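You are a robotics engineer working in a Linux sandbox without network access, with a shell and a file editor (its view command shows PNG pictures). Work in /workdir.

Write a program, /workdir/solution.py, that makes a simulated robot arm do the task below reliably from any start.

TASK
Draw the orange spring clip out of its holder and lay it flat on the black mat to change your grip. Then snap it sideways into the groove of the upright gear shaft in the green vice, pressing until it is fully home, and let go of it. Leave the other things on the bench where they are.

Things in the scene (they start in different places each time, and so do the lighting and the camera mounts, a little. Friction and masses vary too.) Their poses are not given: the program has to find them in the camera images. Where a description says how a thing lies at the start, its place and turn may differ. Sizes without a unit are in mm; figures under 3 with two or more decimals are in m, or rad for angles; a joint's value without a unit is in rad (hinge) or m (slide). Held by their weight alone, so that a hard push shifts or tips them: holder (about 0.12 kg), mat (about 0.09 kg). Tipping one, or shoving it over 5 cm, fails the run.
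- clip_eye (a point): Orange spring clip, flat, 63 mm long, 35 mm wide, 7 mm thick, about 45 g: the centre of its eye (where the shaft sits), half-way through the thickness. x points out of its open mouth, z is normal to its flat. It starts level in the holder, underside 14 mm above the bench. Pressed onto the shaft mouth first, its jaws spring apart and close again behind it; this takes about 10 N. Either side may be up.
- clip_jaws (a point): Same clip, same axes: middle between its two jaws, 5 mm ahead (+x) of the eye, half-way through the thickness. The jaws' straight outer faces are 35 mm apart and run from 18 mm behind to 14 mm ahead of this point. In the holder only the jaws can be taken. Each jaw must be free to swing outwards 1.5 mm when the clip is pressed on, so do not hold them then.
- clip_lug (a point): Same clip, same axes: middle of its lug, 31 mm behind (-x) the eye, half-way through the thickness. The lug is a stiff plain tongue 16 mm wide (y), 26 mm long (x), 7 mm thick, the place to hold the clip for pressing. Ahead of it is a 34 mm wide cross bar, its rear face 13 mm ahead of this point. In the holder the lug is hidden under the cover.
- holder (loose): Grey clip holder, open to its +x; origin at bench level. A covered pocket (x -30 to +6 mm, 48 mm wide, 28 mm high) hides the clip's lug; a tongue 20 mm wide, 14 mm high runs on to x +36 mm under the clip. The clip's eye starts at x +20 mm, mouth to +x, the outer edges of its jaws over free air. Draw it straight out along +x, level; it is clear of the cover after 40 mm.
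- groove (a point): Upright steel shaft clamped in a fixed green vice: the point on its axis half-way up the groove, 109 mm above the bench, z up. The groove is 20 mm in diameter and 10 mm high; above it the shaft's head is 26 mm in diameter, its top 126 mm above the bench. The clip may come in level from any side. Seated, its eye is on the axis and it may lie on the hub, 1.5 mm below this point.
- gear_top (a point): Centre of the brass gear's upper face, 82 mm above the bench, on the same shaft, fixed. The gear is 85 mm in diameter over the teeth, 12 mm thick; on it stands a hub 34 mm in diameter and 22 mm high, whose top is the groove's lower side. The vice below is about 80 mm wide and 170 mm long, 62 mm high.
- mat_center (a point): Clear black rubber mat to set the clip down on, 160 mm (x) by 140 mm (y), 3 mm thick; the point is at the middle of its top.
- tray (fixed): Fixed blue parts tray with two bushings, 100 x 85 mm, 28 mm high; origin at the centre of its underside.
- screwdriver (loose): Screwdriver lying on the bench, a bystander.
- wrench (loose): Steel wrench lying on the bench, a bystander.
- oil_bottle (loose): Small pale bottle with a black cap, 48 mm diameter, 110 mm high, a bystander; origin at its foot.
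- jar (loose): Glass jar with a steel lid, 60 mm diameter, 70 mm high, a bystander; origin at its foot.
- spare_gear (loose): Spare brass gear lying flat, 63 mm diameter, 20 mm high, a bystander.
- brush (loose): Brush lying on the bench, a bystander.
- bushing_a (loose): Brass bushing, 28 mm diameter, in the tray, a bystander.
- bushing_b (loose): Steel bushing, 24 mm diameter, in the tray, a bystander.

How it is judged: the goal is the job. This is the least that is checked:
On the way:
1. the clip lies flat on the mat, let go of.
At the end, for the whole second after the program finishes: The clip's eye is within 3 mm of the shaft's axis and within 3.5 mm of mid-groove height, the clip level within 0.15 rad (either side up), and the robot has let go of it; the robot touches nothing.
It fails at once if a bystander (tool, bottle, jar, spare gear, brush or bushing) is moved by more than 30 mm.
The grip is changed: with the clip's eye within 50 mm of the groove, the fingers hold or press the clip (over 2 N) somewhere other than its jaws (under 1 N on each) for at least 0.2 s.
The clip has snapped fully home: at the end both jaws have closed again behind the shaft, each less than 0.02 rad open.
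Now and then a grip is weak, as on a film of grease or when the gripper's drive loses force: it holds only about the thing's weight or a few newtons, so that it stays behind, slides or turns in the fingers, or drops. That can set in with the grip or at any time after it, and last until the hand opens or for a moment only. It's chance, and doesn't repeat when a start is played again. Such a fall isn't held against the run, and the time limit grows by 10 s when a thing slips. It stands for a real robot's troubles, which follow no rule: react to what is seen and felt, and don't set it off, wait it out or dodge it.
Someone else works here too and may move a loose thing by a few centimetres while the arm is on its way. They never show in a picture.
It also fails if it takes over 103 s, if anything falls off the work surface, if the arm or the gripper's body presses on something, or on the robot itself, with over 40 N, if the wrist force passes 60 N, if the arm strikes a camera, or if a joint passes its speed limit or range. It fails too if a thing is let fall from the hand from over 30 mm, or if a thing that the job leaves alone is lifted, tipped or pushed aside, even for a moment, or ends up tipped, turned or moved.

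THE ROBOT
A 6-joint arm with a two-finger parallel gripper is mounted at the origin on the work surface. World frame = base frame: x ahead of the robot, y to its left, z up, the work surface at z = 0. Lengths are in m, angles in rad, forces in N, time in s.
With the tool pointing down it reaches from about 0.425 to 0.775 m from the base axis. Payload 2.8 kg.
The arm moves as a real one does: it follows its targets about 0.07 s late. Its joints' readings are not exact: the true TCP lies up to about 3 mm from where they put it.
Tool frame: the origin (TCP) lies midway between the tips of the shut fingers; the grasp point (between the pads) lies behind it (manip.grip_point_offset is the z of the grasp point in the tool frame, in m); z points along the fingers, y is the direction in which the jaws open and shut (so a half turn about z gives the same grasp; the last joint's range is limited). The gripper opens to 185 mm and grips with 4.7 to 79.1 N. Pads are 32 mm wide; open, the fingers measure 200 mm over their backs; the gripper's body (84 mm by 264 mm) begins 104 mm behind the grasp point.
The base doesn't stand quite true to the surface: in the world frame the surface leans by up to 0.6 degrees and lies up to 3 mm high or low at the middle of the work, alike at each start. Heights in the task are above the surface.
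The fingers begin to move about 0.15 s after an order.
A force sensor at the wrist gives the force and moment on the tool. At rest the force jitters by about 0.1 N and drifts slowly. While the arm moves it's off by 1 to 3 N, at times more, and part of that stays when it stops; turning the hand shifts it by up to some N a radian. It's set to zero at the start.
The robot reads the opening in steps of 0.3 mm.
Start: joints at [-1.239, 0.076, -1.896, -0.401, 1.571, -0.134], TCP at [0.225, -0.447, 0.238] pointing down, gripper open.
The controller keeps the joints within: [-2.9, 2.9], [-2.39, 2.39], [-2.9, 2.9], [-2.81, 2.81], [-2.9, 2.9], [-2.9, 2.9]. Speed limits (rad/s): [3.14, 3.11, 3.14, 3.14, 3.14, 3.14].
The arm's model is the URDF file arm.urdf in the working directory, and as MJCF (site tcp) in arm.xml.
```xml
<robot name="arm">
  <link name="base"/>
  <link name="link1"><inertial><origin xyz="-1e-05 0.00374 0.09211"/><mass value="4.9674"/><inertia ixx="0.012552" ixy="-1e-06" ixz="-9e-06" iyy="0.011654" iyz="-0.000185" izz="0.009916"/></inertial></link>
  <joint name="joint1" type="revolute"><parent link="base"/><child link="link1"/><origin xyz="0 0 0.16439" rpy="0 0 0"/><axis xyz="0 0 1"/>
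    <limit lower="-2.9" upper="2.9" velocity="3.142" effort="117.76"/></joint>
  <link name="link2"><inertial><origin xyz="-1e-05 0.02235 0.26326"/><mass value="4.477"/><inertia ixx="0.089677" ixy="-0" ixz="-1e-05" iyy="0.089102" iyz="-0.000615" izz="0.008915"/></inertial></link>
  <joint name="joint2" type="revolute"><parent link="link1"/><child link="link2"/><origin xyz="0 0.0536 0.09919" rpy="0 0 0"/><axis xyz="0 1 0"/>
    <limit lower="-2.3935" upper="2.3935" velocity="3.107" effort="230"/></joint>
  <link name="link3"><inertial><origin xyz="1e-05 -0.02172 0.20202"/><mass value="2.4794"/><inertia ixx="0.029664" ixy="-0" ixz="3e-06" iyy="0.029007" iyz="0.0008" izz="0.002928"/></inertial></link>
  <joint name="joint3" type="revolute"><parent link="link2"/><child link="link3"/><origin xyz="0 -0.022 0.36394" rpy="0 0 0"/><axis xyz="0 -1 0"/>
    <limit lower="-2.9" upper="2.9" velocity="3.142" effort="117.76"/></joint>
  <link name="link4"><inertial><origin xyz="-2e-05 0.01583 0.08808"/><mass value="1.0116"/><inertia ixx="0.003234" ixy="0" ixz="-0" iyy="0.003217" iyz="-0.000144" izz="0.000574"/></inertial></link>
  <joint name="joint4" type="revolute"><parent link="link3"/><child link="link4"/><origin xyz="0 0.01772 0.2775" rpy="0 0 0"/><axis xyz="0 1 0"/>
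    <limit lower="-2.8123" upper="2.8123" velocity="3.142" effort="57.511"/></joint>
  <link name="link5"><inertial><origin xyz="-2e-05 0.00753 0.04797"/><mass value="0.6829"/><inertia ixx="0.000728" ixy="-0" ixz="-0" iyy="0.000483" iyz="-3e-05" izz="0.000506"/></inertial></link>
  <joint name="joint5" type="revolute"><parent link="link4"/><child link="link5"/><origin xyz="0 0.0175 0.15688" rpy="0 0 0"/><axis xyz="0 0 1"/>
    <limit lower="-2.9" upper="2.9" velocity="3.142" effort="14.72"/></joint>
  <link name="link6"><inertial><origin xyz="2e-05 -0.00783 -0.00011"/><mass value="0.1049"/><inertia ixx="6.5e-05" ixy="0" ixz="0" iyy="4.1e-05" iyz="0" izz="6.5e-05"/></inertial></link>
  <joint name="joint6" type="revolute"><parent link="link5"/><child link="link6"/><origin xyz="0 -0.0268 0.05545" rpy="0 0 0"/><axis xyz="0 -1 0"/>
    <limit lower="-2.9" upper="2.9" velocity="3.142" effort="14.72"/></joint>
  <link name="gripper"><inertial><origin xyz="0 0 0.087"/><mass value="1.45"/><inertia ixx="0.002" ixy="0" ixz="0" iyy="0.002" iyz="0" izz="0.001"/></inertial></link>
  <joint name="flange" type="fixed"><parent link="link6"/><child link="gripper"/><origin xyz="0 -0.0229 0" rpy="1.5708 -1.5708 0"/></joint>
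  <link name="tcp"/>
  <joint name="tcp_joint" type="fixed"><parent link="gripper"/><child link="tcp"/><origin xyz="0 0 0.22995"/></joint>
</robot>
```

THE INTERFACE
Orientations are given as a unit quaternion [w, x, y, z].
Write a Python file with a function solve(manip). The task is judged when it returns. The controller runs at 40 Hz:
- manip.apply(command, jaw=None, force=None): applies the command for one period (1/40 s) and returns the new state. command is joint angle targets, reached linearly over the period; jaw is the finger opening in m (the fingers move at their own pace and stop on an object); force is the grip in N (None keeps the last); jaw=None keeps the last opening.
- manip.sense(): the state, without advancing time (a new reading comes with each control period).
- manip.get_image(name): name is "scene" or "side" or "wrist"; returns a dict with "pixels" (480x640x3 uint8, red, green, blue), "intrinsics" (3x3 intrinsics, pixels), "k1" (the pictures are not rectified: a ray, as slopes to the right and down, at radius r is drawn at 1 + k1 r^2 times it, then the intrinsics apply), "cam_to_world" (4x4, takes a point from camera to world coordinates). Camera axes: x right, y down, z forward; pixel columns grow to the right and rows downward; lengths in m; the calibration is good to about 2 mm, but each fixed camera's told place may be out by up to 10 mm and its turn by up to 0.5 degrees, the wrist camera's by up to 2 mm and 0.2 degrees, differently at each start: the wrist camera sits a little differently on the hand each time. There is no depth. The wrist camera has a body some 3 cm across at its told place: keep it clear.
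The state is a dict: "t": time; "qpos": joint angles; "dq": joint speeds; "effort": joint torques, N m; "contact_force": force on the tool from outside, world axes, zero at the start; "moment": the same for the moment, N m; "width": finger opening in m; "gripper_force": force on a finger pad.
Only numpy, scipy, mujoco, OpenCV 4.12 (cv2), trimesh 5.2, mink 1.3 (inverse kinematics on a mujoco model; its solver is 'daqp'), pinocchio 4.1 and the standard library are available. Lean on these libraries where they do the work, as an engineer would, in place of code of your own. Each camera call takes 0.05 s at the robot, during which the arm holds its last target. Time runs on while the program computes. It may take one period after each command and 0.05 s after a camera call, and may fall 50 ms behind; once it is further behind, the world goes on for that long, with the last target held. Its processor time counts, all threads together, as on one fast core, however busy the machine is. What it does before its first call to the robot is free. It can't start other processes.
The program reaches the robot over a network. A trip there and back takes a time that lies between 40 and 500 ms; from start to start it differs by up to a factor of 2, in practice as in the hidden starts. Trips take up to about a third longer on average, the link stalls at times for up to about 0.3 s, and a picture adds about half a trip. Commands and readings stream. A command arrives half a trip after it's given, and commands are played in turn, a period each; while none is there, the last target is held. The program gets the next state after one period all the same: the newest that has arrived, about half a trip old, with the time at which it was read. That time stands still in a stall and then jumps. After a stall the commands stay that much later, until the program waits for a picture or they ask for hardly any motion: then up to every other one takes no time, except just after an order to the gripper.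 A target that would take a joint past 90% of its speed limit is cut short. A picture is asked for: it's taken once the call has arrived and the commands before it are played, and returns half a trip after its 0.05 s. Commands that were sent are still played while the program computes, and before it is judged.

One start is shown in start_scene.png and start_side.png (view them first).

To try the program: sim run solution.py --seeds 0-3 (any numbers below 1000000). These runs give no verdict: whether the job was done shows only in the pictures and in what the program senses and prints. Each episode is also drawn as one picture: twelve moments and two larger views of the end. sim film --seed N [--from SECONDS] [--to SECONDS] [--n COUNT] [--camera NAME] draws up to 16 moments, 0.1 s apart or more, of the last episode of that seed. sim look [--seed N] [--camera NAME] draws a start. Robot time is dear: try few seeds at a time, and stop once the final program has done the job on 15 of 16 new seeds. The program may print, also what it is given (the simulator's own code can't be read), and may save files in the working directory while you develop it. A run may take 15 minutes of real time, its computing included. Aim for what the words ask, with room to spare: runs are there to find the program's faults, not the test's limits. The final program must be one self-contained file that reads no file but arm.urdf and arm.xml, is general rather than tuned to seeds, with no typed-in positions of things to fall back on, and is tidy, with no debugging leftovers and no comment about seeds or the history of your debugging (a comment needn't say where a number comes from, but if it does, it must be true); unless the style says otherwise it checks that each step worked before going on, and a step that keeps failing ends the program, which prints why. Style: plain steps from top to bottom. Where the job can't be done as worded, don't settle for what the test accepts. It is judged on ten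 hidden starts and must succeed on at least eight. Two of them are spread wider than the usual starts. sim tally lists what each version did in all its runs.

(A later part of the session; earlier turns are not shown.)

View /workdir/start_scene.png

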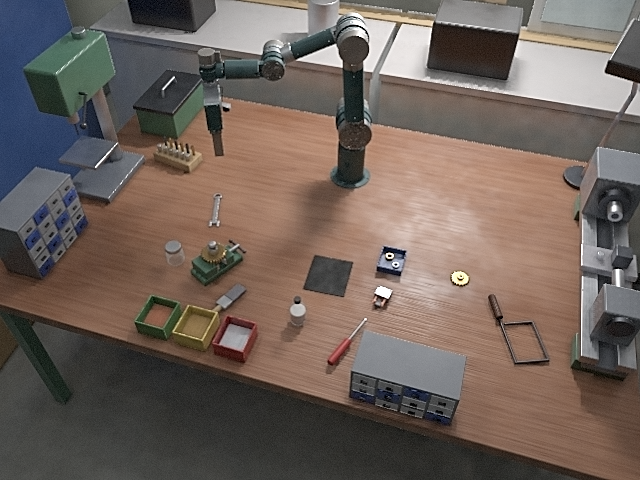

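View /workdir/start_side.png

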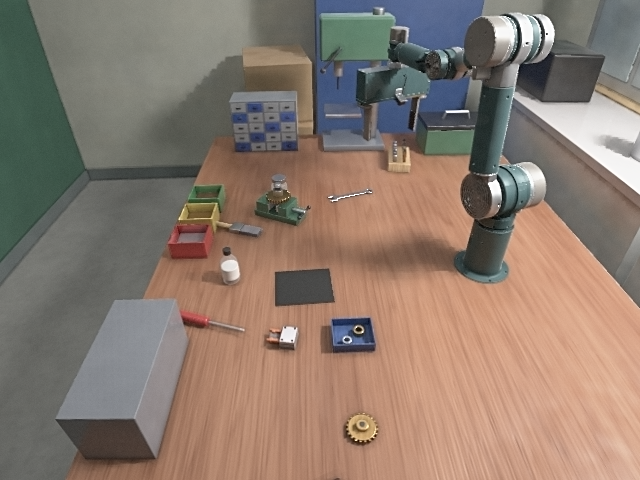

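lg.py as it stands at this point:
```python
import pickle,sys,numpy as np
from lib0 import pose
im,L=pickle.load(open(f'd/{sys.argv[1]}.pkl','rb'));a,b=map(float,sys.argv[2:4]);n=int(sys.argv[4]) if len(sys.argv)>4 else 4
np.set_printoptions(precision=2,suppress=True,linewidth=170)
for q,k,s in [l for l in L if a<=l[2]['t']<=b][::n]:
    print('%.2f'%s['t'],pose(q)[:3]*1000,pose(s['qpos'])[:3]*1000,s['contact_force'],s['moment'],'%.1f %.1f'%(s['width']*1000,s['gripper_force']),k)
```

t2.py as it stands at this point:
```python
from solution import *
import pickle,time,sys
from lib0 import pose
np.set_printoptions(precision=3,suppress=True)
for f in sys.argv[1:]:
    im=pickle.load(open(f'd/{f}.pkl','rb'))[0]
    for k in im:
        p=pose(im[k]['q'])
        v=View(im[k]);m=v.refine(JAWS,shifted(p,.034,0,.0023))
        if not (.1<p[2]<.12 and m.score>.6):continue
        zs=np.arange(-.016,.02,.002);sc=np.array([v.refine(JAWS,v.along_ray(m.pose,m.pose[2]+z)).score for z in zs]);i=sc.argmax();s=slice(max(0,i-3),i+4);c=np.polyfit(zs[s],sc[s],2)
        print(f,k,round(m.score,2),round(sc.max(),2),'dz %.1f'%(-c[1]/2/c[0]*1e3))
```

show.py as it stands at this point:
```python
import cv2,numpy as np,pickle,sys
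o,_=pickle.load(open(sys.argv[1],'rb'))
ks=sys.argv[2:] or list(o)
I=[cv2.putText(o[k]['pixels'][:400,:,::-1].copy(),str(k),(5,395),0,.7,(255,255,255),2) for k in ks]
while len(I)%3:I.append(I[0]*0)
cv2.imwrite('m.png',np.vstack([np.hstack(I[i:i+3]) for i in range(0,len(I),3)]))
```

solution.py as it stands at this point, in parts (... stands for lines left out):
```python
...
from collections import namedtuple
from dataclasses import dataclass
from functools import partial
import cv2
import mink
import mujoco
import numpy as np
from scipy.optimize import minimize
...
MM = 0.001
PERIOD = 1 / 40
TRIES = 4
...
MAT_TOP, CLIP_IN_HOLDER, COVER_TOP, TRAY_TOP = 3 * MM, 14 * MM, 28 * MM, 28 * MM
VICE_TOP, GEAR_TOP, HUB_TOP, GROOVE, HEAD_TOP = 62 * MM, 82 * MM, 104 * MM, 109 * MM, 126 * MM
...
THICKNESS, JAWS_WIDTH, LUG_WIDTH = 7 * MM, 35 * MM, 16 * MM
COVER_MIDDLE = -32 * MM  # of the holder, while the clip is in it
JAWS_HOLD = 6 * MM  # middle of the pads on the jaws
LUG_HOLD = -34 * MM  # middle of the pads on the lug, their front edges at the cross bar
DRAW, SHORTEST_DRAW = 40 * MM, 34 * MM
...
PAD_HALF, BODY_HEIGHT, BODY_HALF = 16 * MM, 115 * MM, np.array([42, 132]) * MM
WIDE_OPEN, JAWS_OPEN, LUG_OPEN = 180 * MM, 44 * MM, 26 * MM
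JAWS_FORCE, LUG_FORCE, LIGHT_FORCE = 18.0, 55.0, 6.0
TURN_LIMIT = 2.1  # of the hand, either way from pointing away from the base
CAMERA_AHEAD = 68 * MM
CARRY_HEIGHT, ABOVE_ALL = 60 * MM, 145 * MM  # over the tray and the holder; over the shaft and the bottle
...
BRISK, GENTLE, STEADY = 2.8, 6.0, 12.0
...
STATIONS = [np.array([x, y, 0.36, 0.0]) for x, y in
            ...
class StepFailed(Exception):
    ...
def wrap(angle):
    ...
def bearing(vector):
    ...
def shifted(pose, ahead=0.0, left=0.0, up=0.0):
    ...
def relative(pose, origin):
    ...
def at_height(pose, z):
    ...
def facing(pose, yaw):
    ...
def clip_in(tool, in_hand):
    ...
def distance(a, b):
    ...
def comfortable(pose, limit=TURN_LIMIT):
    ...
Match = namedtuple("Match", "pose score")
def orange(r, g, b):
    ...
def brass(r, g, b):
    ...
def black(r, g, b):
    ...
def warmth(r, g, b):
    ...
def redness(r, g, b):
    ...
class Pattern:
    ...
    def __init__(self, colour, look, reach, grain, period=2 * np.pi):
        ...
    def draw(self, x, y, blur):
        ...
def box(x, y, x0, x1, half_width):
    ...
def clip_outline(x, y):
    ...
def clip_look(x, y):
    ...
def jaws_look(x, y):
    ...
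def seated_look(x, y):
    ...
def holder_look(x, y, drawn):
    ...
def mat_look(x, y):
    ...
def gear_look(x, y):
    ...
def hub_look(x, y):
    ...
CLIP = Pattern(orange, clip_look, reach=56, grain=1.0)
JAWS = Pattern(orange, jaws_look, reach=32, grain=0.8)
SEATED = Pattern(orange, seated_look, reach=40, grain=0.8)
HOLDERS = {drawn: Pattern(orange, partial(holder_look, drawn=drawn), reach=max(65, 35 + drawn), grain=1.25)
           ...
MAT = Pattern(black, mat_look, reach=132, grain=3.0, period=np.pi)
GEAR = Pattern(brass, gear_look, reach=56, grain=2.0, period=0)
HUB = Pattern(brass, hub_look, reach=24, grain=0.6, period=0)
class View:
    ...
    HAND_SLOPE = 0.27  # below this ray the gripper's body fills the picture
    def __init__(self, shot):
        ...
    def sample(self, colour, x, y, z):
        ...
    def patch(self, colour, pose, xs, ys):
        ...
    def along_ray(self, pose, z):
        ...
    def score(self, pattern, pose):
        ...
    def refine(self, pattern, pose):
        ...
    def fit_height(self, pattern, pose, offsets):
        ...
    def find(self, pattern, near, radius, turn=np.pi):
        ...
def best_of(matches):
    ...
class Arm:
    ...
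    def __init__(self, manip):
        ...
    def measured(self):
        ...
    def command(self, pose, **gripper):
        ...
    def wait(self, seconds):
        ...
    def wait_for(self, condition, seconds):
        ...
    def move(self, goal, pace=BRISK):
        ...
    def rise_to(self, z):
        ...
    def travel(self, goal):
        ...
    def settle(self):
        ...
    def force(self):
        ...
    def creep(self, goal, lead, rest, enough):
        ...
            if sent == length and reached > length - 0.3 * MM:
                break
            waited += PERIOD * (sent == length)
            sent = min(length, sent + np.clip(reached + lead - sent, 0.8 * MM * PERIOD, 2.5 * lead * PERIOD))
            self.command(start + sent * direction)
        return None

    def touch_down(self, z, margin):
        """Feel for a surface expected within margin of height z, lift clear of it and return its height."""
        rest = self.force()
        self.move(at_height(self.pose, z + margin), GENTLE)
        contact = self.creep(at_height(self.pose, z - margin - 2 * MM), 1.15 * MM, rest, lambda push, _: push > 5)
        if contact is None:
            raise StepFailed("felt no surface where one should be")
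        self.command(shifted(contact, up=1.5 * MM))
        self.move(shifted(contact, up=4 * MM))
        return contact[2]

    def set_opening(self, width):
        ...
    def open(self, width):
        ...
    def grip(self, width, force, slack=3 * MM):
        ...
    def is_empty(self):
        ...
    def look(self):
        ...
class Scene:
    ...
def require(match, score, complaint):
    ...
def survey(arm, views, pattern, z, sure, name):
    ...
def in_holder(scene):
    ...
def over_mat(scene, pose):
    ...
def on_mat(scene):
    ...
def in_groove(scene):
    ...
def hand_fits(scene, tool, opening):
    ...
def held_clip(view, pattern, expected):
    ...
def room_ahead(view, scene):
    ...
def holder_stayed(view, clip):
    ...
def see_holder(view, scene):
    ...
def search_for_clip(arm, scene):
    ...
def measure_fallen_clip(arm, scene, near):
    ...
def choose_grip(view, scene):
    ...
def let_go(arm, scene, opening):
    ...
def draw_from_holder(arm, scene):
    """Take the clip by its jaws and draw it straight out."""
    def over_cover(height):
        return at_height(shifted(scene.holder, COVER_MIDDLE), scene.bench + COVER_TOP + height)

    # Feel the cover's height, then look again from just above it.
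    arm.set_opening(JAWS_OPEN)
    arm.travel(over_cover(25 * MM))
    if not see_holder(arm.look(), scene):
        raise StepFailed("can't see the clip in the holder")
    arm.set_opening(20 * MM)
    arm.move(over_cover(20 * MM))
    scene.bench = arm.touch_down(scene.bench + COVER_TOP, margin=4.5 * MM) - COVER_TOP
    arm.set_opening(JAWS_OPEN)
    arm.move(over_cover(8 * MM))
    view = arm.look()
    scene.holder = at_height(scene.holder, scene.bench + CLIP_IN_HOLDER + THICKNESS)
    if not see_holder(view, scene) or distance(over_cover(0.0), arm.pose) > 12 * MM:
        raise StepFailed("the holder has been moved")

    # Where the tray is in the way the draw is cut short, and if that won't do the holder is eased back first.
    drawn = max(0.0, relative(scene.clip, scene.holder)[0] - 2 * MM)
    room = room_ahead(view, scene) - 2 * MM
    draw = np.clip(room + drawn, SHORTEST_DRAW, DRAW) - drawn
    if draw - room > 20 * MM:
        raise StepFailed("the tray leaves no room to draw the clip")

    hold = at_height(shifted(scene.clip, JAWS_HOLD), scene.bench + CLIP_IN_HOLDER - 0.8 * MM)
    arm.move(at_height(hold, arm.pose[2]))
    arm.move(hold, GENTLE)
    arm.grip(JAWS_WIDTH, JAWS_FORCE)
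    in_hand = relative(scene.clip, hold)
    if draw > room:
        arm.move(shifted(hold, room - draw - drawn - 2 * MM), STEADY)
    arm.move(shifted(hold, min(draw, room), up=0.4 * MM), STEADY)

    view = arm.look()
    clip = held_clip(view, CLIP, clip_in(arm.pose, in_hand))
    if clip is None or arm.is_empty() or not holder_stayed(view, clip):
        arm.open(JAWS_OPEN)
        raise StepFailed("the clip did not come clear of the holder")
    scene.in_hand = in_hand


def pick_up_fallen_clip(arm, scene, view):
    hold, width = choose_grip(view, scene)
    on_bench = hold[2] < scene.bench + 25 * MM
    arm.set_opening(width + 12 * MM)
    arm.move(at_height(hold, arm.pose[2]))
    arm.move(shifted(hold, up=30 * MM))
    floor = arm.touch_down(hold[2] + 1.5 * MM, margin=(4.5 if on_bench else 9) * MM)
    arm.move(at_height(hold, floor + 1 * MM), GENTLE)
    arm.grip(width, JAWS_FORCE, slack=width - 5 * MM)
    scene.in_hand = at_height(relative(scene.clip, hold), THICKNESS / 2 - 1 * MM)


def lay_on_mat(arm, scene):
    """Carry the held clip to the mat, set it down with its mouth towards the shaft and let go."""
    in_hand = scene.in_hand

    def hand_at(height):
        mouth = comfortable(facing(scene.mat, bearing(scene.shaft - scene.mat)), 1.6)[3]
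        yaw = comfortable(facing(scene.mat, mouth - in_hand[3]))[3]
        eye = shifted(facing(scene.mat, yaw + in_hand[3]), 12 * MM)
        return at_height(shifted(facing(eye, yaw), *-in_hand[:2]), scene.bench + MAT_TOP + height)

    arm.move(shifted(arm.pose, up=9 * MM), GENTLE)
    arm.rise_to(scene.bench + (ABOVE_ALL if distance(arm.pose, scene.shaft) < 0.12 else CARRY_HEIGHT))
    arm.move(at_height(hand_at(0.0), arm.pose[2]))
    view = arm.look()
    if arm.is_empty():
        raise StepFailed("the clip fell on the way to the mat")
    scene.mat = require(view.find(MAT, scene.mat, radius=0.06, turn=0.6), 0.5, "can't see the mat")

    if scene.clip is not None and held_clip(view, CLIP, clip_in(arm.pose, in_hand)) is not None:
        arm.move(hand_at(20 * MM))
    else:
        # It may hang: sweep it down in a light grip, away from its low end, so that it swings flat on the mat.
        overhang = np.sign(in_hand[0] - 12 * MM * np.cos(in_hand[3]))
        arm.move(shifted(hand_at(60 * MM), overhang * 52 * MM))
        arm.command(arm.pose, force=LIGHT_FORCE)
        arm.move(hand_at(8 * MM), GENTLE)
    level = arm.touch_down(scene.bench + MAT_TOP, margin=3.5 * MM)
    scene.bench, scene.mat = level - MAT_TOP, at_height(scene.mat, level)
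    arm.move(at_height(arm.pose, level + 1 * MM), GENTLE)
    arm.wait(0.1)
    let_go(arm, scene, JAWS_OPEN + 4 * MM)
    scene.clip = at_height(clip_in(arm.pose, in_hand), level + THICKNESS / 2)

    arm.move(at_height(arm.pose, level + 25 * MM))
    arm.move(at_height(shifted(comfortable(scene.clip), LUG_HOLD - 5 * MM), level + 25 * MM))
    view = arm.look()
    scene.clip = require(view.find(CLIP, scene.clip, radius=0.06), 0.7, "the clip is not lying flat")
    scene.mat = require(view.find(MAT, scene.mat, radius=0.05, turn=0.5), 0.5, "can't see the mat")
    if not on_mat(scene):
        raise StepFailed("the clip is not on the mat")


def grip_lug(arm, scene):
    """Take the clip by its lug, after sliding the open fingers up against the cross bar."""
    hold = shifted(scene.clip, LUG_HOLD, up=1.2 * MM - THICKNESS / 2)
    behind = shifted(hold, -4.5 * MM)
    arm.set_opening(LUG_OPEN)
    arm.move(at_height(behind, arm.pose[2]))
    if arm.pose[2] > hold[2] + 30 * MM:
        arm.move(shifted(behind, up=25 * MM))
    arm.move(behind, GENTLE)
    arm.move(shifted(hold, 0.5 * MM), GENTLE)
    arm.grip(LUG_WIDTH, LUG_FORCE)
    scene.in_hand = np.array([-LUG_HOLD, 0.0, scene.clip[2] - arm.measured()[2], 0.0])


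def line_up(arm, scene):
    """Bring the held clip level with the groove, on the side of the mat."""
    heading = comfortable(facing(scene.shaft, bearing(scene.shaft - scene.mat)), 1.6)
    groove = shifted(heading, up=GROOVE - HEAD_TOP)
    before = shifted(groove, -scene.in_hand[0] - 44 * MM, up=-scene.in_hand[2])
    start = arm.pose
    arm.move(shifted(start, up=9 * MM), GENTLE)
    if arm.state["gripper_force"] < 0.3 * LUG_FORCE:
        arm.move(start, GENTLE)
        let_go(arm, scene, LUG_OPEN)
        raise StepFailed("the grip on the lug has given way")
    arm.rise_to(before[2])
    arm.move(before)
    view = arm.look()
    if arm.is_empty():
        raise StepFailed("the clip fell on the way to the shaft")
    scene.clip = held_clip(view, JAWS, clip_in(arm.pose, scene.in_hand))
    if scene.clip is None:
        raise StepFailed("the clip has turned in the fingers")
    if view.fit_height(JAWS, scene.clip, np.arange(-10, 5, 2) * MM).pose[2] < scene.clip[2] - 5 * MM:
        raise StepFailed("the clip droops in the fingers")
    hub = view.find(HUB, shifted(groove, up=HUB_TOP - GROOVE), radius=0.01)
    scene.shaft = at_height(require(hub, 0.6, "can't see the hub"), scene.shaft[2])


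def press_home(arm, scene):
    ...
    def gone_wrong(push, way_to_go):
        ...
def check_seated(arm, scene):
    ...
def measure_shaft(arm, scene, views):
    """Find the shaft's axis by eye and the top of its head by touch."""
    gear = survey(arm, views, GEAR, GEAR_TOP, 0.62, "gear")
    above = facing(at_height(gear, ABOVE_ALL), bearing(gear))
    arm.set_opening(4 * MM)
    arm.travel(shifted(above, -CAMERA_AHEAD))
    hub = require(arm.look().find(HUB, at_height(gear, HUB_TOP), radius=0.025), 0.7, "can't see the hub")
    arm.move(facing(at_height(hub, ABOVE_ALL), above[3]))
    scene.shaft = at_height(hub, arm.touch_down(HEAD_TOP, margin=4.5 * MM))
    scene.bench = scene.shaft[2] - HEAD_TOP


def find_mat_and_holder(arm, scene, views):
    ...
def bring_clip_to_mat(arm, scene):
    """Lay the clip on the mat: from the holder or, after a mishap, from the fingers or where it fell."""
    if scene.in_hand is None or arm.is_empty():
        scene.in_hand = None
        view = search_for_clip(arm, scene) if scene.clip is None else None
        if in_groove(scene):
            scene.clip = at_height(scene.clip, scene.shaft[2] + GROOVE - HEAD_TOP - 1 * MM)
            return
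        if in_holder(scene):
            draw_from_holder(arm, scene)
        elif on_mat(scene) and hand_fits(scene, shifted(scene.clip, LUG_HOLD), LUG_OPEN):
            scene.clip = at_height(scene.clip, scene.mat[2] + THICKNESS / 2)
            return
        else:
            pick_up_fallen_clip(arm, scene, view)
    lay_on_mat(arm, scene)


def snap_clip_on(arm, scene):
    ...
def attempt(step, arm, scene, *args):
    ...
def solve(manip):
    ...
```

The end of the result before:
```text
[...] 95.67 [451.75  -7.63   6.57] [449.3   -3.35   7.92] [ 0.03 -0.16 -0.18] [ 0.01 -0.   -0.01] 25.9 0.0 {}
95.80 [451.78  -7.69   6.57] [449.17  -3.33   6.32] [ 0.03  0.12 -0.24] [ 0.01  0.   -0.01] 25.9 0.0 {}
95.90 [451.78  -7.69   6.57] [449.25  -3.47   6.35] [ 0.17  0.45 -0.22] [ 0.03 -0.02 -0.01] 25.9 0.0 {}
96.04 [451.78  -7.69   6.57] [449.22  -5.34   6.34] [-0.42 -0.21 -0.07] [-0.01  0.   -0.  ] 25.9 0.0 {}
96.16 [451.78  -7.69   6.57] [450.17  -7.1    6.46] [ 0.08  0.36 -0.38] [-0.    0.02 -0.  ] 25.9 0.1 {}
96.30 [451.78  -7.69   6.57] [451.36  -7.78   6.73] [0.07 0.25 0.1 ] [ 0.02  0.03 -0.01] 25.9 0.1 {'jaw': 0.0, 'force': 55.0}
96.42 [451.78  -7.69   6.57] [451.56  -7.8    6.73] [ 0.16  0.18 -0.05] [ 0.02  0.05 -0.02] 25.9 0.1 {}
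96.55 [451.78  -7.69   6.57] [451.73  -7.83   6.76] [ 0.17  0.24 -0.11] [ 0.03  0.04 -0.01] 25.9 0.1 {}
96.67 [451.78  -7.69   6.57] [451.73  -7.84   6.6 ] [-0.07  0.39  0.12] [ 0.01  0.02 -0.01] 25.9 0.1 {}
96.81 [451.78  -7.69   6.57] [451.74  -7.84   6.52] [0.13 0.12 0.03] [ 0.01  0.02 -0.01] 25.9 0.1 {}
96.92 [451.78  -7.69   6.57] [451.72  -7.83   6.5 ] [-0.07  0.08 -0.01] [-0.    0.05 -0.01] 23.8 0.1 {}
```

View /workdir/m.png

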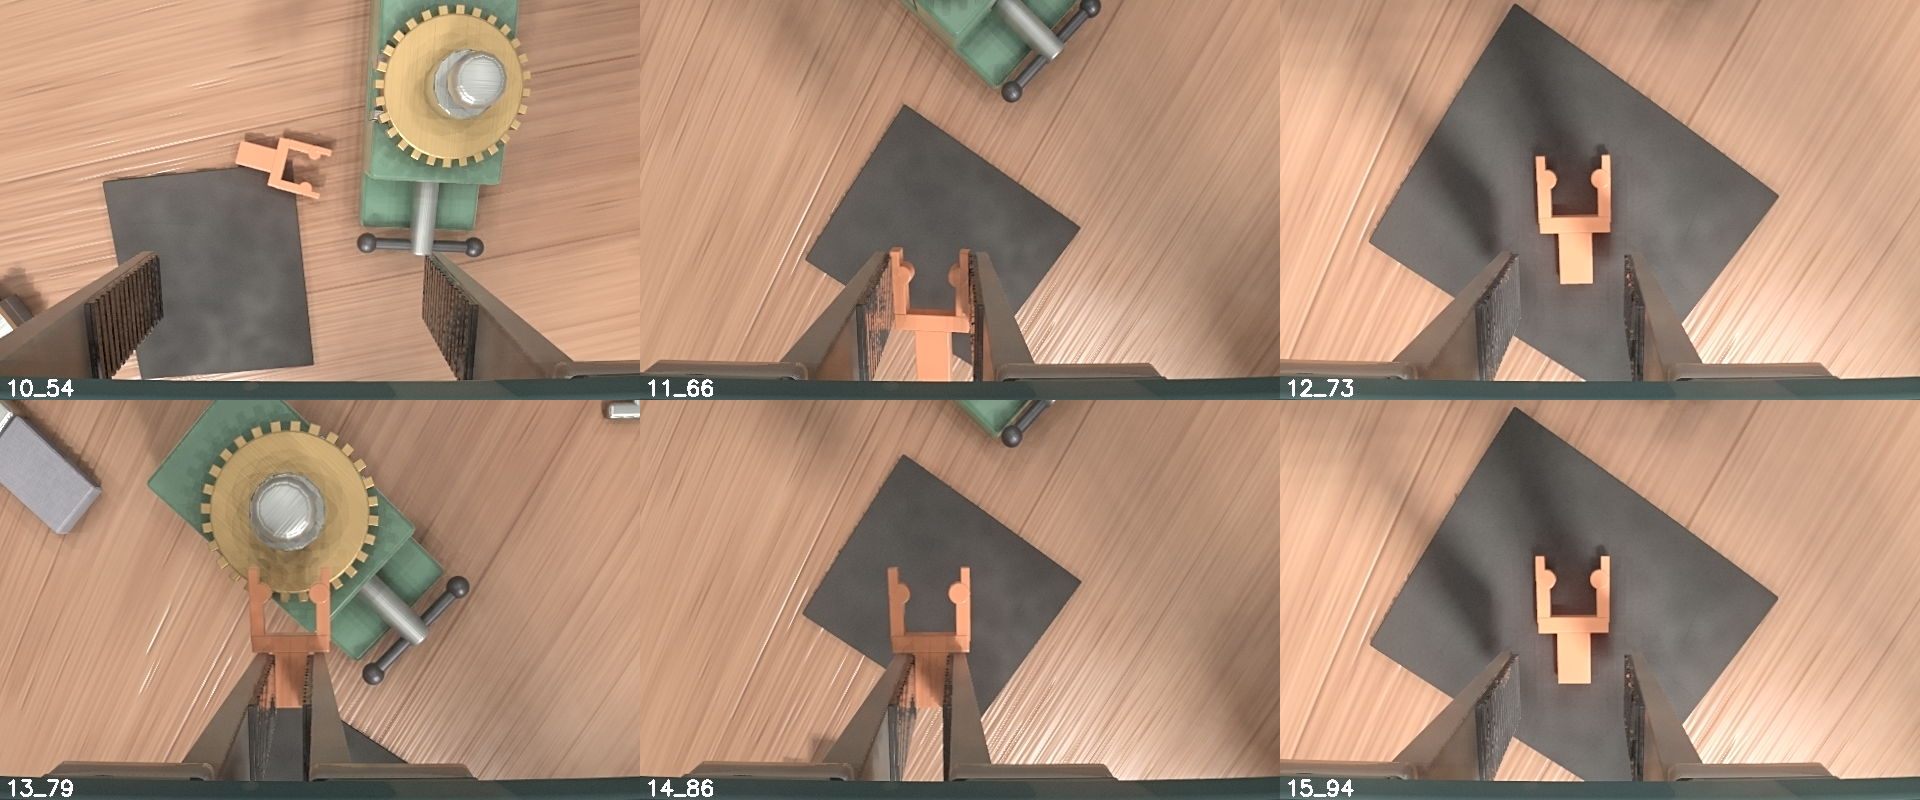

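```bash
cd /workdir; python - <<'E'
s=open('solution.py').read()
def rep(a,b):
    global s
    assert s.count(a)==1,a
    s=s.replace(a,b)
def between(a,b,new):
    global s
    i=s.index(a);j=s.index(b,i);s=s[:i]+new+s[j:]
rep('''    def touch_down(self, z, margin):
        """Feel for a surface expected within margin of height z, lift clear of it and return its height."""''','''    def touch_down(self, z, above, below):
        """Feel for a surface from above to below height z, lift clear of it and return its height."""''')
rep("at_height(self.pose, z + margin)","at_height(self.pose, z + above)")
rep("z - margin - 2 * MM","z - below")
rep("COVER_TOP, margin=4.5 * MM)","COVER_TOP, above=4.5 * MM, below=6 * MM)")
rep("HEAD_TOP, margin=4.5 * MM)","HEAD_TOP, above=4.5 * MM, below=9 * MM)")
rep("hold[2] + 1.5 * MM, margin=(4.5 if on_bench else 9) * MM)","hold[2], above=(6 if on_bench else 10) * MM, below=10 * MM)")
rep("floor + 1 * MM","floor + 0.7 * MM")
between("    level = arm.touch_down(scene.bench + MAT_TOP","    arm.move(at_height(arm.pose, level + 1","    level = arm.touch_down(scene.bench + MAT_TOP, above=2.5 * MM, below=8 * MM)\n")
between("def grip_lug","def line_up",'''def grip_lug(arm, scene):
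    """Take the clip by its lug, after sliding the open fingers up against the cross bar."""
    behind = shifted(scene.clip, LUG_HOLD - 4.5 * MM, up=-THICKNESS / 2)
    arm.set_opening(LUG_OPEN)
    arm.move(at_height(behind, arm.pose[2]))
    if arm.pose[2] > behind[2] + 30 * MM:
        arm.move(shifted(behind, up=25 * MM))
    if in_groove(scene):
        underside = behind[2]
        arm.move(shifted(behind, up=4 * MM), GENTLE)
    else:
        # Only the bare fingertips tell the mat's height well enough to find the groove by it.
        underside = arm.touch_down(behind[2], above=2 * MM, below=9 * MM)
        scene.bench, scene.mat = underside - MAT_TOP, at_height(scene.mat, underside)
    arm.move(at_height(shifted(behind, 5 * MM), underside + 1.1 * MM), 9.0)
    arm.grip(LUG_WIDTH, LUG_FORCE)
    scene.in_hand = np.array([-LUG_HOLD, 0.0, underside + THICKNESS / 2 - arm.measured()[2], 0.0])


''')
rep("underside + 1.1 * MM), 9.0)","underside + 1.1 * MM), GENTLE)")
rep("scene.clip = at_height(scene.clip, scene.mat[2] + THICKNESS / 2)","scene.clip = shifted(scene.clip, up=MAT_TOP)")
open('solution.py','w').write(s)
E
t(){ (cat solution.py rec.py; echo "FAULT=$2"; cat inj.py) > dev_$1.py; sim run dev_$1.py --seeds $1 > d/out_$1.txt 2>&1; }
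t 14 "(0,'lay_on_mat',75,20,.004)"; t 16 "(0,'line_up',88,3,.0015)"; t 17 "(0,'press_home',130,20,.004)"; t 18 "(0,'lay_on_mat',62,4,.0012)"; cat d/out_1[4678].txt
```

```text
seed 14: ran (71.28 s, 0.57 s of it while the program computed)
  peaks (forces smoothed over 0.04 s; joint_speed as a share of its limit): {'wrist_N': 21.78, 'joint_speed': 0.65}
  printed:
      2.4 survey [ 479.5 -321.7   82.     0. ]
      touch exp 126.0 got 124.1 in 4.5s
      9.8 survey [ 556.8 -138.     1.1   43.3]
      13.0 survey [ 493.1  123.5   19.1 5929.6]
      touch exp 26.1 got 27.3 in 3.2s
      held [-0.8 -0.4  0.  -1. ] 0.88
      26.2 draw_from_holder 
      INJECT 28.0333
    At 30 s, in bring_clip_to_mat: the clip fell on the way to the mat.
      35.4 search_for_clip [ 575.9  -46.1    2.8 5345.2]
      grip [ 0.  1. -4.  0.] 35
      touch exp -0.7 got 2.1 in 3.3s
      42.1 pick_up_fallen_clip 
      held [ 0.8  0.2  0.  -2.5] 0.87
      touch exp 2.3 got 4.7 in 2.0s
      50.2 lay_on_mat 
      touch exp 4.7 got 2.2 in 3.9s
      held [ 0.2 -1.6  0.  13.4] 0.82
      59.4 line_up 
      69.0 press_home 
    The clip is seated, its eye 1.1 mm from the shaft's axis.
    log 9d74 weak at [29, 48]
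    gear:0.72 hub:0.96 mat:0.99 holder:0.88 room:inf clip:0.89 mat:0.73 flat:0.94 mat:0.83 hub:0.97 shaft:0.94
seed 14 drawn, picture: /workdir/pics/film_25_14.png
1 run
seed 16: ran (100.67 s, 0.69 s of it while the program computed)
  peaks (forces smoothed over 0.04 s; joint_speed as a share of its limit): {'wrist_N': 27.53, 'joint_speed': 0.72}; upsets: ['mat was moved 20 mm at 3.9 s']
  printed:
      2.5 survey [ 454.2 -335.1   82.     0. ]
      touch exp 126.0 got 123.9 in 5.1s
      10.6 survey [ 436.  -120.     0.9   69.4]
      14.0 survey [519.2 155.6  18.9 393.2]
      touch exp 25.9 got 27.6 in 3.4s
      held [-0.2  0.3  0.  20.6] 0.79
      28.2 draw_from_holder 
      held [-1.1  0.5  0.  -2.5] 0.85
      touch exp 2.6 got 1.2 in 3.9s
      39.7 lay_on_mat 
      touch exp 1.2 got 1.3 in 3.1s
      INJECT 47.2917
    At 49 s, in snap_clip_on: the clip fell on the way to the shaft.
      53.4 search_for_clip [ 454.4 -136.3    1.8 4732.2]
      touch exp 1.3 got 1.3 in 3.0s
      held [-0.2 -0.   0.  -1. ] 0.78
      64.0 line_up 
    At 68 s, in snap_clip_on: the clip did not enter the groove.
      touch exp 1.3 got 3.5 in 1.8s
      78.2 lay_on_mat 
      touch exp 3.5 got 1.3 in 4.2s
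      held [-0.5  0.2  0.  -0.5] 0.77
      88.1 line_up 
      98.3 press_home 
    The clip is seated, its eye 0.1 mm from the shaft's axis.
    log b2d4 weak at [37, 46, 62, 72]
    gear:0.66 hub:0.96 mat:0.97 holder:0.90 room:inf mat:0.72 flat:0.93 mat:0.83 clip:0.94 hub:0.96 mat:0.77 flat:0.94 mat:0.82 hub:0.96 shaft:0.93
seed 16 drawn, picture: /workdir/pics/film_26_16.png
1 run
seed 17: ran (52.27 s, 0.18 s of it while the program computed)
  peaks (forces smoothed over 0.04 s; joint_speed as a share of its limit): {'wrist_N': 26.07, 'joint_speed': 0.44}
  printed:
      2.3 survey [ 475.4 -342.3   82.     0. ]
      touch exp 126.0 got 124.0 in 4.1s
      9.2 survey [438.6 -50.9   1.   20.5]
      12.4 survey [ 454.2   84.    19.  6132.8]
      touch exp 26.0 got 26.8 in 3.1s
      held [-1.1  0.4  0.  -4.7] 0.85
      25.3 draw_from_holder 
      held [0.4 0.3 0.  0.9] 0.87
      touch exp 1.8 got 1.3 in 2.8s
      34.4 lay_on_mat 
      touch exp 1.3 got 1.4 in 2.6s
      held [ 1.2  0.3  0.  -0.1] 0.91
      42.3 line_up 
      INJECT 45.6
      50.2 press_home 
    The clip is seated, its eye 0.3 mm from the shaft's axis.
    log f916 weak at [32, 46, 49]
    gear:0.67 hub:0.96 mat:0.99 holder:0.84 room:inf mat:0.78 flat:0.95 mat:0.83 hub:0.97 shaft:0.92
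seed 17 drawn, picture: /workdir/pics/film_27_17.png
1 run
seed 18: ran (82.13 s, 1.65 s of it while the program computed)
  peaks (forces smoothed over 0.04 s; joint_speed as a share of its limit): {'wrist_N': 21.24, 'joint_speed': 0.71}; upsets: ['mat was moved 35 mm at 11.1 s']
  printed:
      2.3 survey [ 644.9 -284.5   82.     0. ]
      touch exp 126.0 got 125.4 in 3.8s
      9.1 survey [467.3  61.6   2.4  18.1]
      9.1 survey [642.8  92.7  20.4 -63.1]
      touch exp 27.4 got 28.3 in 3.4s
      held [-1.2 -0.5  0.  -9.5] 0.82
      23.2 draw_from_holder 
      INJECT 24.7833
    At 26 s, in bring_clip_to_mat: the clip fell on the way to the mat.
      31.7 search_for_clip [ 584.8   38.8    3.8 5651. ]
      grip [-38.   0.  -4.   0.] 17
      touch exp 0.3 got 2.7 in 3.5s
      38.5 pick_up_fallen_clip 
    At 41 s, in bring_clip_to_mat: the clip fell on the way to the mat.
      46.8 search_for_clip [ 584.1   37.2    3.8 5629.9]
      grip [-38.   1.  -4.   0.] 17
      touch exp 0.3 got 2.7 in 3.4s
      53.6 pick_up_fallen_clip 
      held [  3.5   0.1   0.  -25.4] 0.86
      touch exp 3.3 got 5.3 in 2.0s
      61.5 lay_on_mat 
      touch exp 5.3 got 2.4 in 3.8s
      held [-0.4 -0.3  0.  -7.4] 0.78
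      71.2 line_up 
      79.9 press_home 
    The clip is seated, its eye 0.2 mm from the shaft's axis.
    log e88e weak at [25, 54, 79]
    gear:0.78 hub:0.97 mat:0.85 holder:0.85 room:inf clip:0.86 clip:0.86 mat:0.78 flat:0.96 mat:0.84 hub:0.97 shaft:0.93
seed 18 drawn, picture: /workdir/pics/film_28_18.png
1 run
```

```bash
cd /workdir; python lg.py b2d4 59 68.5 6; python t2.py b2d4 9d74 f916 e88e 61bb 9fdd 14be d5ce df1b c48b f493 8436; python lg.py e88e 37.5 40.5 6;  python show.py d/e88e.pkl $(python -c "import pickle;print(*list(pickle.load(open('d/e88e.pkl','rb'))[0])[7:10])")
```

View /workdir/m.png

```text
59.00 [ 453.74 -102.49    2.6 ] [452.6  -97.28   1.96] [-1.02  0.08 -0.54] [0.02 0.03 0.  ] 25.9 0.0 {}
59.15 [ 453.74 -102.82    2.41] [452.5  -97.24   4.16] [-0.85  0.12  0.04] [0.   0.03 0.01] 25.9 0.0 {}
59.29 [ 453.74 -102.82    2.41] [452.42 -97.59   4.3 ] [-0.79  0.39 -0.06] [0.02 0.01 0.  ] 25.9 0.0 {}
59.45 [ 453.74 -102.82    2.41] [ 452.62 -100.69    3.45] [-0.7   0.07  0.36] [0.01 0.05 0.01] 25.9 0.0 {}
59.58 [ 453.74 -102.82    2.41] [ 452.99 -102.38    2.42] [-0.9   0.12  0.1 ] [-0.01  0.03  0.01] 25.9 0.0 {}
59.75 [ 453.74 -102.82    2.41] [ 453.35 -102.65    2.35] [-0.65  0.39 -0.2 ] [0.06 0.07 0.  ] 25.9 0.1 {'jaw': 0.0, 'force': 55.0}
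59.89 [ 453.74 -102.82    2.41] [ 453.56 -102.72    2.39] [-0.95  0.41 -0.09] [0.06 0.09 0.01] 25.9 0.1 {}
60.05 [ 453.74 -102.82    2.41] [ 453.63 -102.76    2.37] [-0.84  0.48  0.04] [0.06 0.1  0.01] 25.9 0.1 {}
60.20 [ 453.74 -102.82    2.41] [ 453.69 -102.78    2.38] [-0.96  0.37 -0.04] [0.05 0.1  0.01] 25.9 0.1 {}
60.35 [ 453.74 -102.82    2.41] [ 453.7  -102.79    2.38] [-0.83  0.43 -0.18] [ 0.06  0.1  -0.  ] 25.4 0.1 {}
60.49 [ 453.74 -102.82    2.41] [ 453.77 -102.81    2.42] [-0.71  0.34 -0.42] [ 0.02  0.05 -0.  ] 15.3 54.9 {}
60.65 [ 453.74 -102.82    2.41] [ 453.78 -102.82    2.43] [-0.7   0.32 -0.38] [0.03 0.05 0.01] 15.3 54.9 {}
60.77 [ 453.74 -102.82    3.06] [ 453.78 -102.81    2.43] [-0.57  0.27 -0.33] [0.03 0.04 0.  ] 15.3 54.9 {}
60.94 [ 453.74 -102.82    6.54] [ 453.77 -102.82    2.42] [-0.73  0.26 -0.43] [0.03 0.05 0.01] 15.3 54.9 {}
61.09 [ 453.74 -102.82   10.37] [ 453.77 -102.81    2.42] [-0.71  0.22 -0.34] [0.03 0.05 0.  ] 15.3 54.9 {}
61.24 [ 453.74 -102.82   11.41] [ 453.78 -102.81    2.42] [-0.7   0.3  -0.32] [ 0.03  0.05 -0.  ] 15.3 54.9 {}
61.40 [ 453.74 -102.82   14.97] [ 453.51 -102.71    3.06] [-0.81  0.35 -1.06] [0.02 0.03 0.01] 15.3 54.9 {}
61.54 [ 453.74 -102.82   32.28] [ 453.72 -102.79    7.71] [-1.03 -0.83 -0.36] [0.02 0.03 0.02] 15.3 54.9 {}
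61.69 [ 453.74 -102.82   60.45] [ 454.33 -103.03   11.7 ] [-0.53 -0.18 -0.24] [0.01 0.02 0.01] 15.3 54.9 {}
61.85 [ 453.74 -102.82   87.52] [ 453.43 -102.69   11.68] [-0.7  -0.35 -0.72] [-0.    0.01  0.01] 15.3 54.9 {}
62.01 [ 453.74 -102.82  102.34] [ 452.03 -102.15   20.85] [-1.46 -0.61 -1.35] [0.01 0.02 0.01] 15.3 54.9 {}
62.16 [ 453.74 -102.84  104.51] [ 452.87 -102.47   45.45] [ 0.37 -0.14 -1.88] [-0.01 -0.01  0.02] 15.5 23.1 {}
62.30 [ 453.8  -107.63  104.51] [ 453.31 -102.63   73.22] [-1.35 -0.13 -1.53] [0.02 0.04 0.  ] 15.0 55.0 {}
62.45 [ 454.02 -127.    104.51] [ 455.04 -103.29   97.96] [-1.99 -0.13  0.21] [-0.   -0.    0.01] 15.0 55.0 {}
62.60 [ 454.41 -160.34  104.51] [ 454.81 -103.21  105.91] [-0.28 -0.17  0.34] [0.01 0.03 0.01] 15.0 55.0 {}
62.75 [ 454.86 -199.21  104.51] [ 453.77 -103.93  105.38] [-0.58  1.42 -0.5 ] [0.1  0.05 0.01] 15.0 55.0 {}
62.89 [ 455.25 -232.55  104.51] [ 453.94 -114.32  105.52] [-0.17  2.12  0.26] [0.14 0.04 0.01] 15.0 55.0 {}
63.01 [ 455.47 -251.92  104.51] [ 454.13 -133.76  105.13] [-1.05  1.96 -0.48] [0.11 0.04 0.01] 15.0 55.0 {}
63.19 [ 455.53 -256.71  104.51] [ 454.46 -178.25  105.01] [-1.69 -0.64  0.25] [ 0.03  0.04 -0.  ] 15.0 55.0 {}
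64.14 [ 455.53 -256.74  104.51] [ 455.34 -257.11  104.55] [-0.41  0.18 -0.76] [0.02 0.02 0.  ] 15.0 55.0 {}
64.30 [ 455.62 -258.18  104.51] [ 455.33 -257.1   104.53] [-0.43  0.29 -0.71] [0.02 0.02 0.01] 15.0 55.0 {}
64.42 [ 455.87 -262.38  104.51] [ 455.34 -257.11  104.54] [-0.38  0.24 -0.75] [0.01 0.02 0.  ] 15.0 55.0 {}
64.58 [ 456.11 -266.27  104.51] [ 455.34 -257.11  104.54] [-0.46  0.21 -0.7 ] [0.02 0.02 0.  ] 15.0 55.0 {}
64.75 [ 456.17 -267.25  104.51] [ 455.37 -257.14  104.53] [-0.58  0.31 -0.51] [0.03 0.02 0.  ] 15.0 55.0 {}
64.88 [ 456.17 -267.37  104.51] [ 456.37 -258.4   104.57] [-0.52  0.52 -0.33] [0.06 0.02 0.  ] 15.0 55.0 {}
65.04 [ 456.16 -267.49  104.51] [ 456.64 -263.61  104.54] [-1.14  0.69 -0.98] [0.02 0.03 0.01] 15.0 55.0 {}
65.19 [ 456.16 -268.52  104.51] [ 456.42 -266.86  104.47] [-0.73  0.33 -0.58] [-0.01  0.03  0.02] 15.0 55.0 {}
65.34 [ 456.15 -269.83  104.51] [ 456.22 -267.24  104.44] [-0.89  0.24 -0.63] [0.02 0.04 0.01] 15.0 55.0 {}
65.50 [ 456.14 -270.83  104.51] [ 456.12 -267.35  104.42] [-0.95  0.17 -0.64] [0.02 0.03 0.02] 15.0 55.0 {}
65.60 [ 456.14 -270.95  104.51] [ 456.01 -267.49  104.41] [-0.71  0.36 -1.05] [0.04 0.05 0.01] 15.0 55.0 {}
65.79 [ 456.14 -272.09  104.51] [ 456.21 -269.33  104.61] [-0.62  0.27 -0.72] [0.01 0.03 0.02] 15.0 55.0 {}
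65.94 [ 456.13 -273.4   104.51] [ 456.14 -270.63  104.51] [-0.67  0.39 -0.66] [0.02 0.03 0.01] 15.0 55.0 {}
66.09 [ 456.12 -274.51  104.51] [ 456.13 -270.99  104.51] [-0.73  0.39 -0.71] [0.02 0.03 0.  ] 15.0 55.0 {}
66.25 [ 456.12 -274.73  104.51] [ 456.1  -271.47  104.52] [-0.72  0.56 -0.85] [0.03 0.04 0.  ] 15.0 55.0 {}
66.38 [ 456.11 -275.78  104.51] [ 456.13 -272.4   104.4 ] [-0.79  2.94 -0.05] [0.66 0.01 0.01] 15.0 55.0 {}
66.54 [ 456.11 -276.52  104.51] [ 456.15 -273.22  104.15] [-0.94  4.45 -0.13] [1.09 0.05 0.01] 15.0 55.0 {}
66.68 [ 456.1  -277.45  104.51] [ 456.18 -274.01  104.2 ] [-0.62  4.39 -0.43] [ 1.12  0.05 -0.  ] 15.0 55.0 {}
66.84 [ 456.1  -278.19  104.51] [ 456.28 -274.99  104.46] [-0.65  4.69  0.25] [ 1.21  0.07 -0.  ] 15.0 55.0 {}
66.99 [ 456.09 -279.2   104.51] [ 456.23 -275.79  104.42] [-0.45  5.37 -0.21] [ 1.26  0.05 -0.  ] 15.0 55.0 {}
67.14 [ 456.09 -280.03  104.51] [ 456.22 -276.88  104.45] [-0.95  6.22  0.16] [ 1.5   0.09 -0.01] 15.0 55.0 {}
67.28 [ 456.11 -276.87  104.51] [ 456.22 -277.06  104.33] [-1.05  7.27  0.62] [ 1.77  0.1  -0.03] 15.0 55.0 {}
67.45 [ 456.12 -274.68  104.51] [ 456.28 -277.35  103.95] [-1.12 11.51  1.2 ] [ 2.75  0.23 -0.04] 15.0 55.0 {}
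67.58 [ 456.15 -269.36  104.51] [ 456.38 -277.43  103.79] [-1.79 12.99  2.39] [ 3.14  0.34 -0.08] 15.0 55.0 {}
67.73 [ 456.19 -262.83  104.51] [ 456.35 -277.55  103.52] [-2.36 12.09  1.82] [ 2.98  0.41 -0.07] 15.0 55.0 {}
67.89 [ 456.22 -257.95  104.51] [ 456.35 -277.35  103.45] [-0.58  7.32 -0.05] [ 1.87  0.16 -0.01] 15.0 55.0 {}
68.04 [ 456.23 -256.28  104.51] [ 455.94 -274.84  103.61] [-0.24  0.94  0.01] [ 0.23 -0.15  0.05] 15.0 55.0 {}
68.20 [ 456.23 -256.25  104.86] [ 455.65 -266.47  104.09] [-1.34 -0.41 -0.71] [0.01 0.03 0.02] 15.0 55.0 {}
68.33 [ 456.23 -256.25  107.92] [ 455.91 -260.57  104.38] [-0.82  0.64 -0.13] [0.05 0.03 0.01] 15.0 55.0 {}
68.47 [ 456.23 -256.25  111.99] [ 456.19 -257.03  104.53] [-0.72  0.14 -0.77] [0.03 0.03 0.02] 15.0 55.0 {}
b2d4 11_64 0.78 0.78 dz -3.3
b2d4 14_88 0.77 0.77 dz 0.2
9d74 11_59 0.82 0.82 dz -0.4
f916 8_42 0.91 0.91 dz 0.8
e88e 13_71 0.78 0.78 dz 2.6
61bb 8_43 0.77 0.77 dz 1.4
61bb 13_79 0.78 0.78 dz 0.3
9fdd 11_56 0.82 0.83 dz -3.1
14be 8_46 0.88 0.88 dz 1.1
d5ce 8_44 0.89 0.89 dz -0.7
df1b 10_54 0.84 0.84 dz -1.0
c48b 8_48 0.88 0.88 dz 0.3
f493 11_61 0.84 0.84 dz 0.0
8436 8_46 0.85 0.85 dz -0.8
37.50 [554.47  61.63   3.4 ] [554.14  61.65   5.4 ] [-0.02 -0.5   0.45] [0.02 0.   0.  ] 29.0 0.0 {}
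37.64 [554.47  61.63   3.4 ] [554.28  61.65   4.09] [-0.16 -0.73  0.06] [ 0.01 -0.01  0.  ] 29.0 0.0 {}
37.77 [554.47  61.63   3.4 ] [554.36  61.64   3.76] [-0.15 -0.76  0.04] [ 0.01 -0.01 -0.  ] 29.0 0.0 {}
37.94 [554.47  61.63   3.4 ] [554.38  61.64   3.52] [-0.23 -0.69  0.07] [ 0.02 -0.    0.01] 29.0 0.0 {}
38.09 [554.47  61.63   3.4 ] [554.36  61.65   3.4 ] [-0.16 -0.7   0.13] [ 0.02 -0.01  0.01] 29.0 0.0 {}
38.23 [554.47  61.63   3.4 ] [554.39  61.64   3.38] [-0.16 -0.63  0.08] [ 0.01 -0.01  0.01] 25.9 0.0 {}
38.40 [554.47  61.63   3.4 ] [554.38  61.64   3.36] [-0.34 -0.73  0.19] [-0.01  0.03  0.  ] 15.8 18.0 {}
38.55 [554.47  61.63   3.4 ] [554.38  61.65   3.36] [-0.09 -0.43  0.1 ] [ 0.08 -0.04  0.02] 16.1 2.5 {}
38.70 [554.47  61.63   4.44] [554.38  61.65   3.35] [-0.   -0.32  0.15] [ 0.08 -0.04  0.01] 16.1 2.3 {}
38.84 [554.47  61.63   8.27] [554.38  61.65   3.36] [-0.1  -0.36  0.1 ] [ 0.08 -0.04  0.02] 16.1 2.3 {}
38.99 [554.47  61.63  11.75] [554.39  61.64   3.36] [-0.01 -0.29  0.14] [ 0.08 -0.04  0.02] 16.1 2.3 {}
39.14 [554.47  61.63  12.43] [554.38  61.65   3.39] [-0.18 -0.22 -0.66] [ 0.05 -0.03  0.01] 16.1 2.3 {}
39.29 [554.47  61.63  19.  ] [553.5   61.66   6.35] [ 0.25 -0.67 -0.02] [ 0.03 -0.03  0.01] 16.1 2.3 {}
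39.44 [554.47  61.63  38.16] [553.57  61.64  11.08] [ 0.13 -0.78  0.75] [-0.   -0.01 -0.  ] 4.1 0.0 {}
39.60 [554.47  61.63  55.85] [553.06  61.65  11.89] [-0.07 -0.15 -0.53] [ 0.   -0.01 -0.  ] 0.5 0.0 {}
39.75 [554.47  61.63  60.32] [552.52  61.65  20.46] [ 0.86 -1.1  -1.07] [ 0.   -0.    0.01] 0.5 0.0 {}
39.88 [551.19  63.73  60.32] [554.22  61.64  38.18] [ 2.07 -1.    1.84] [-0.01 -0.06 -0.01] 0.5 0.0 {}
40.03 [535.98  73.45  60.32] [554.96  61.64  56.99] [ 1.19 -1.42  1.06] [ 0.01 -0.01 -0.01] 0.5 0.0 {}
40.18 [513.08  88.08  60.32] [555.22  61.63  61.94] [-0.56 -0.71 -0.76] [-0.01  0.05 -0.  ] 0.5 0.0 {}
40.35 [494.24 100.13  60.32] [552.33  63.78  60.88] [ 1.06 -0.46 -0.29] [-0.06 -0.11 -0.  ] 0.5 0.0 {}
40.48 [487.43 104.48  60.32] [538.7   72.31  60.07] [ 0.55 -2.34  0.03] [-0.03 -0.08 -0.  ] 0.5 0.0 {}
```

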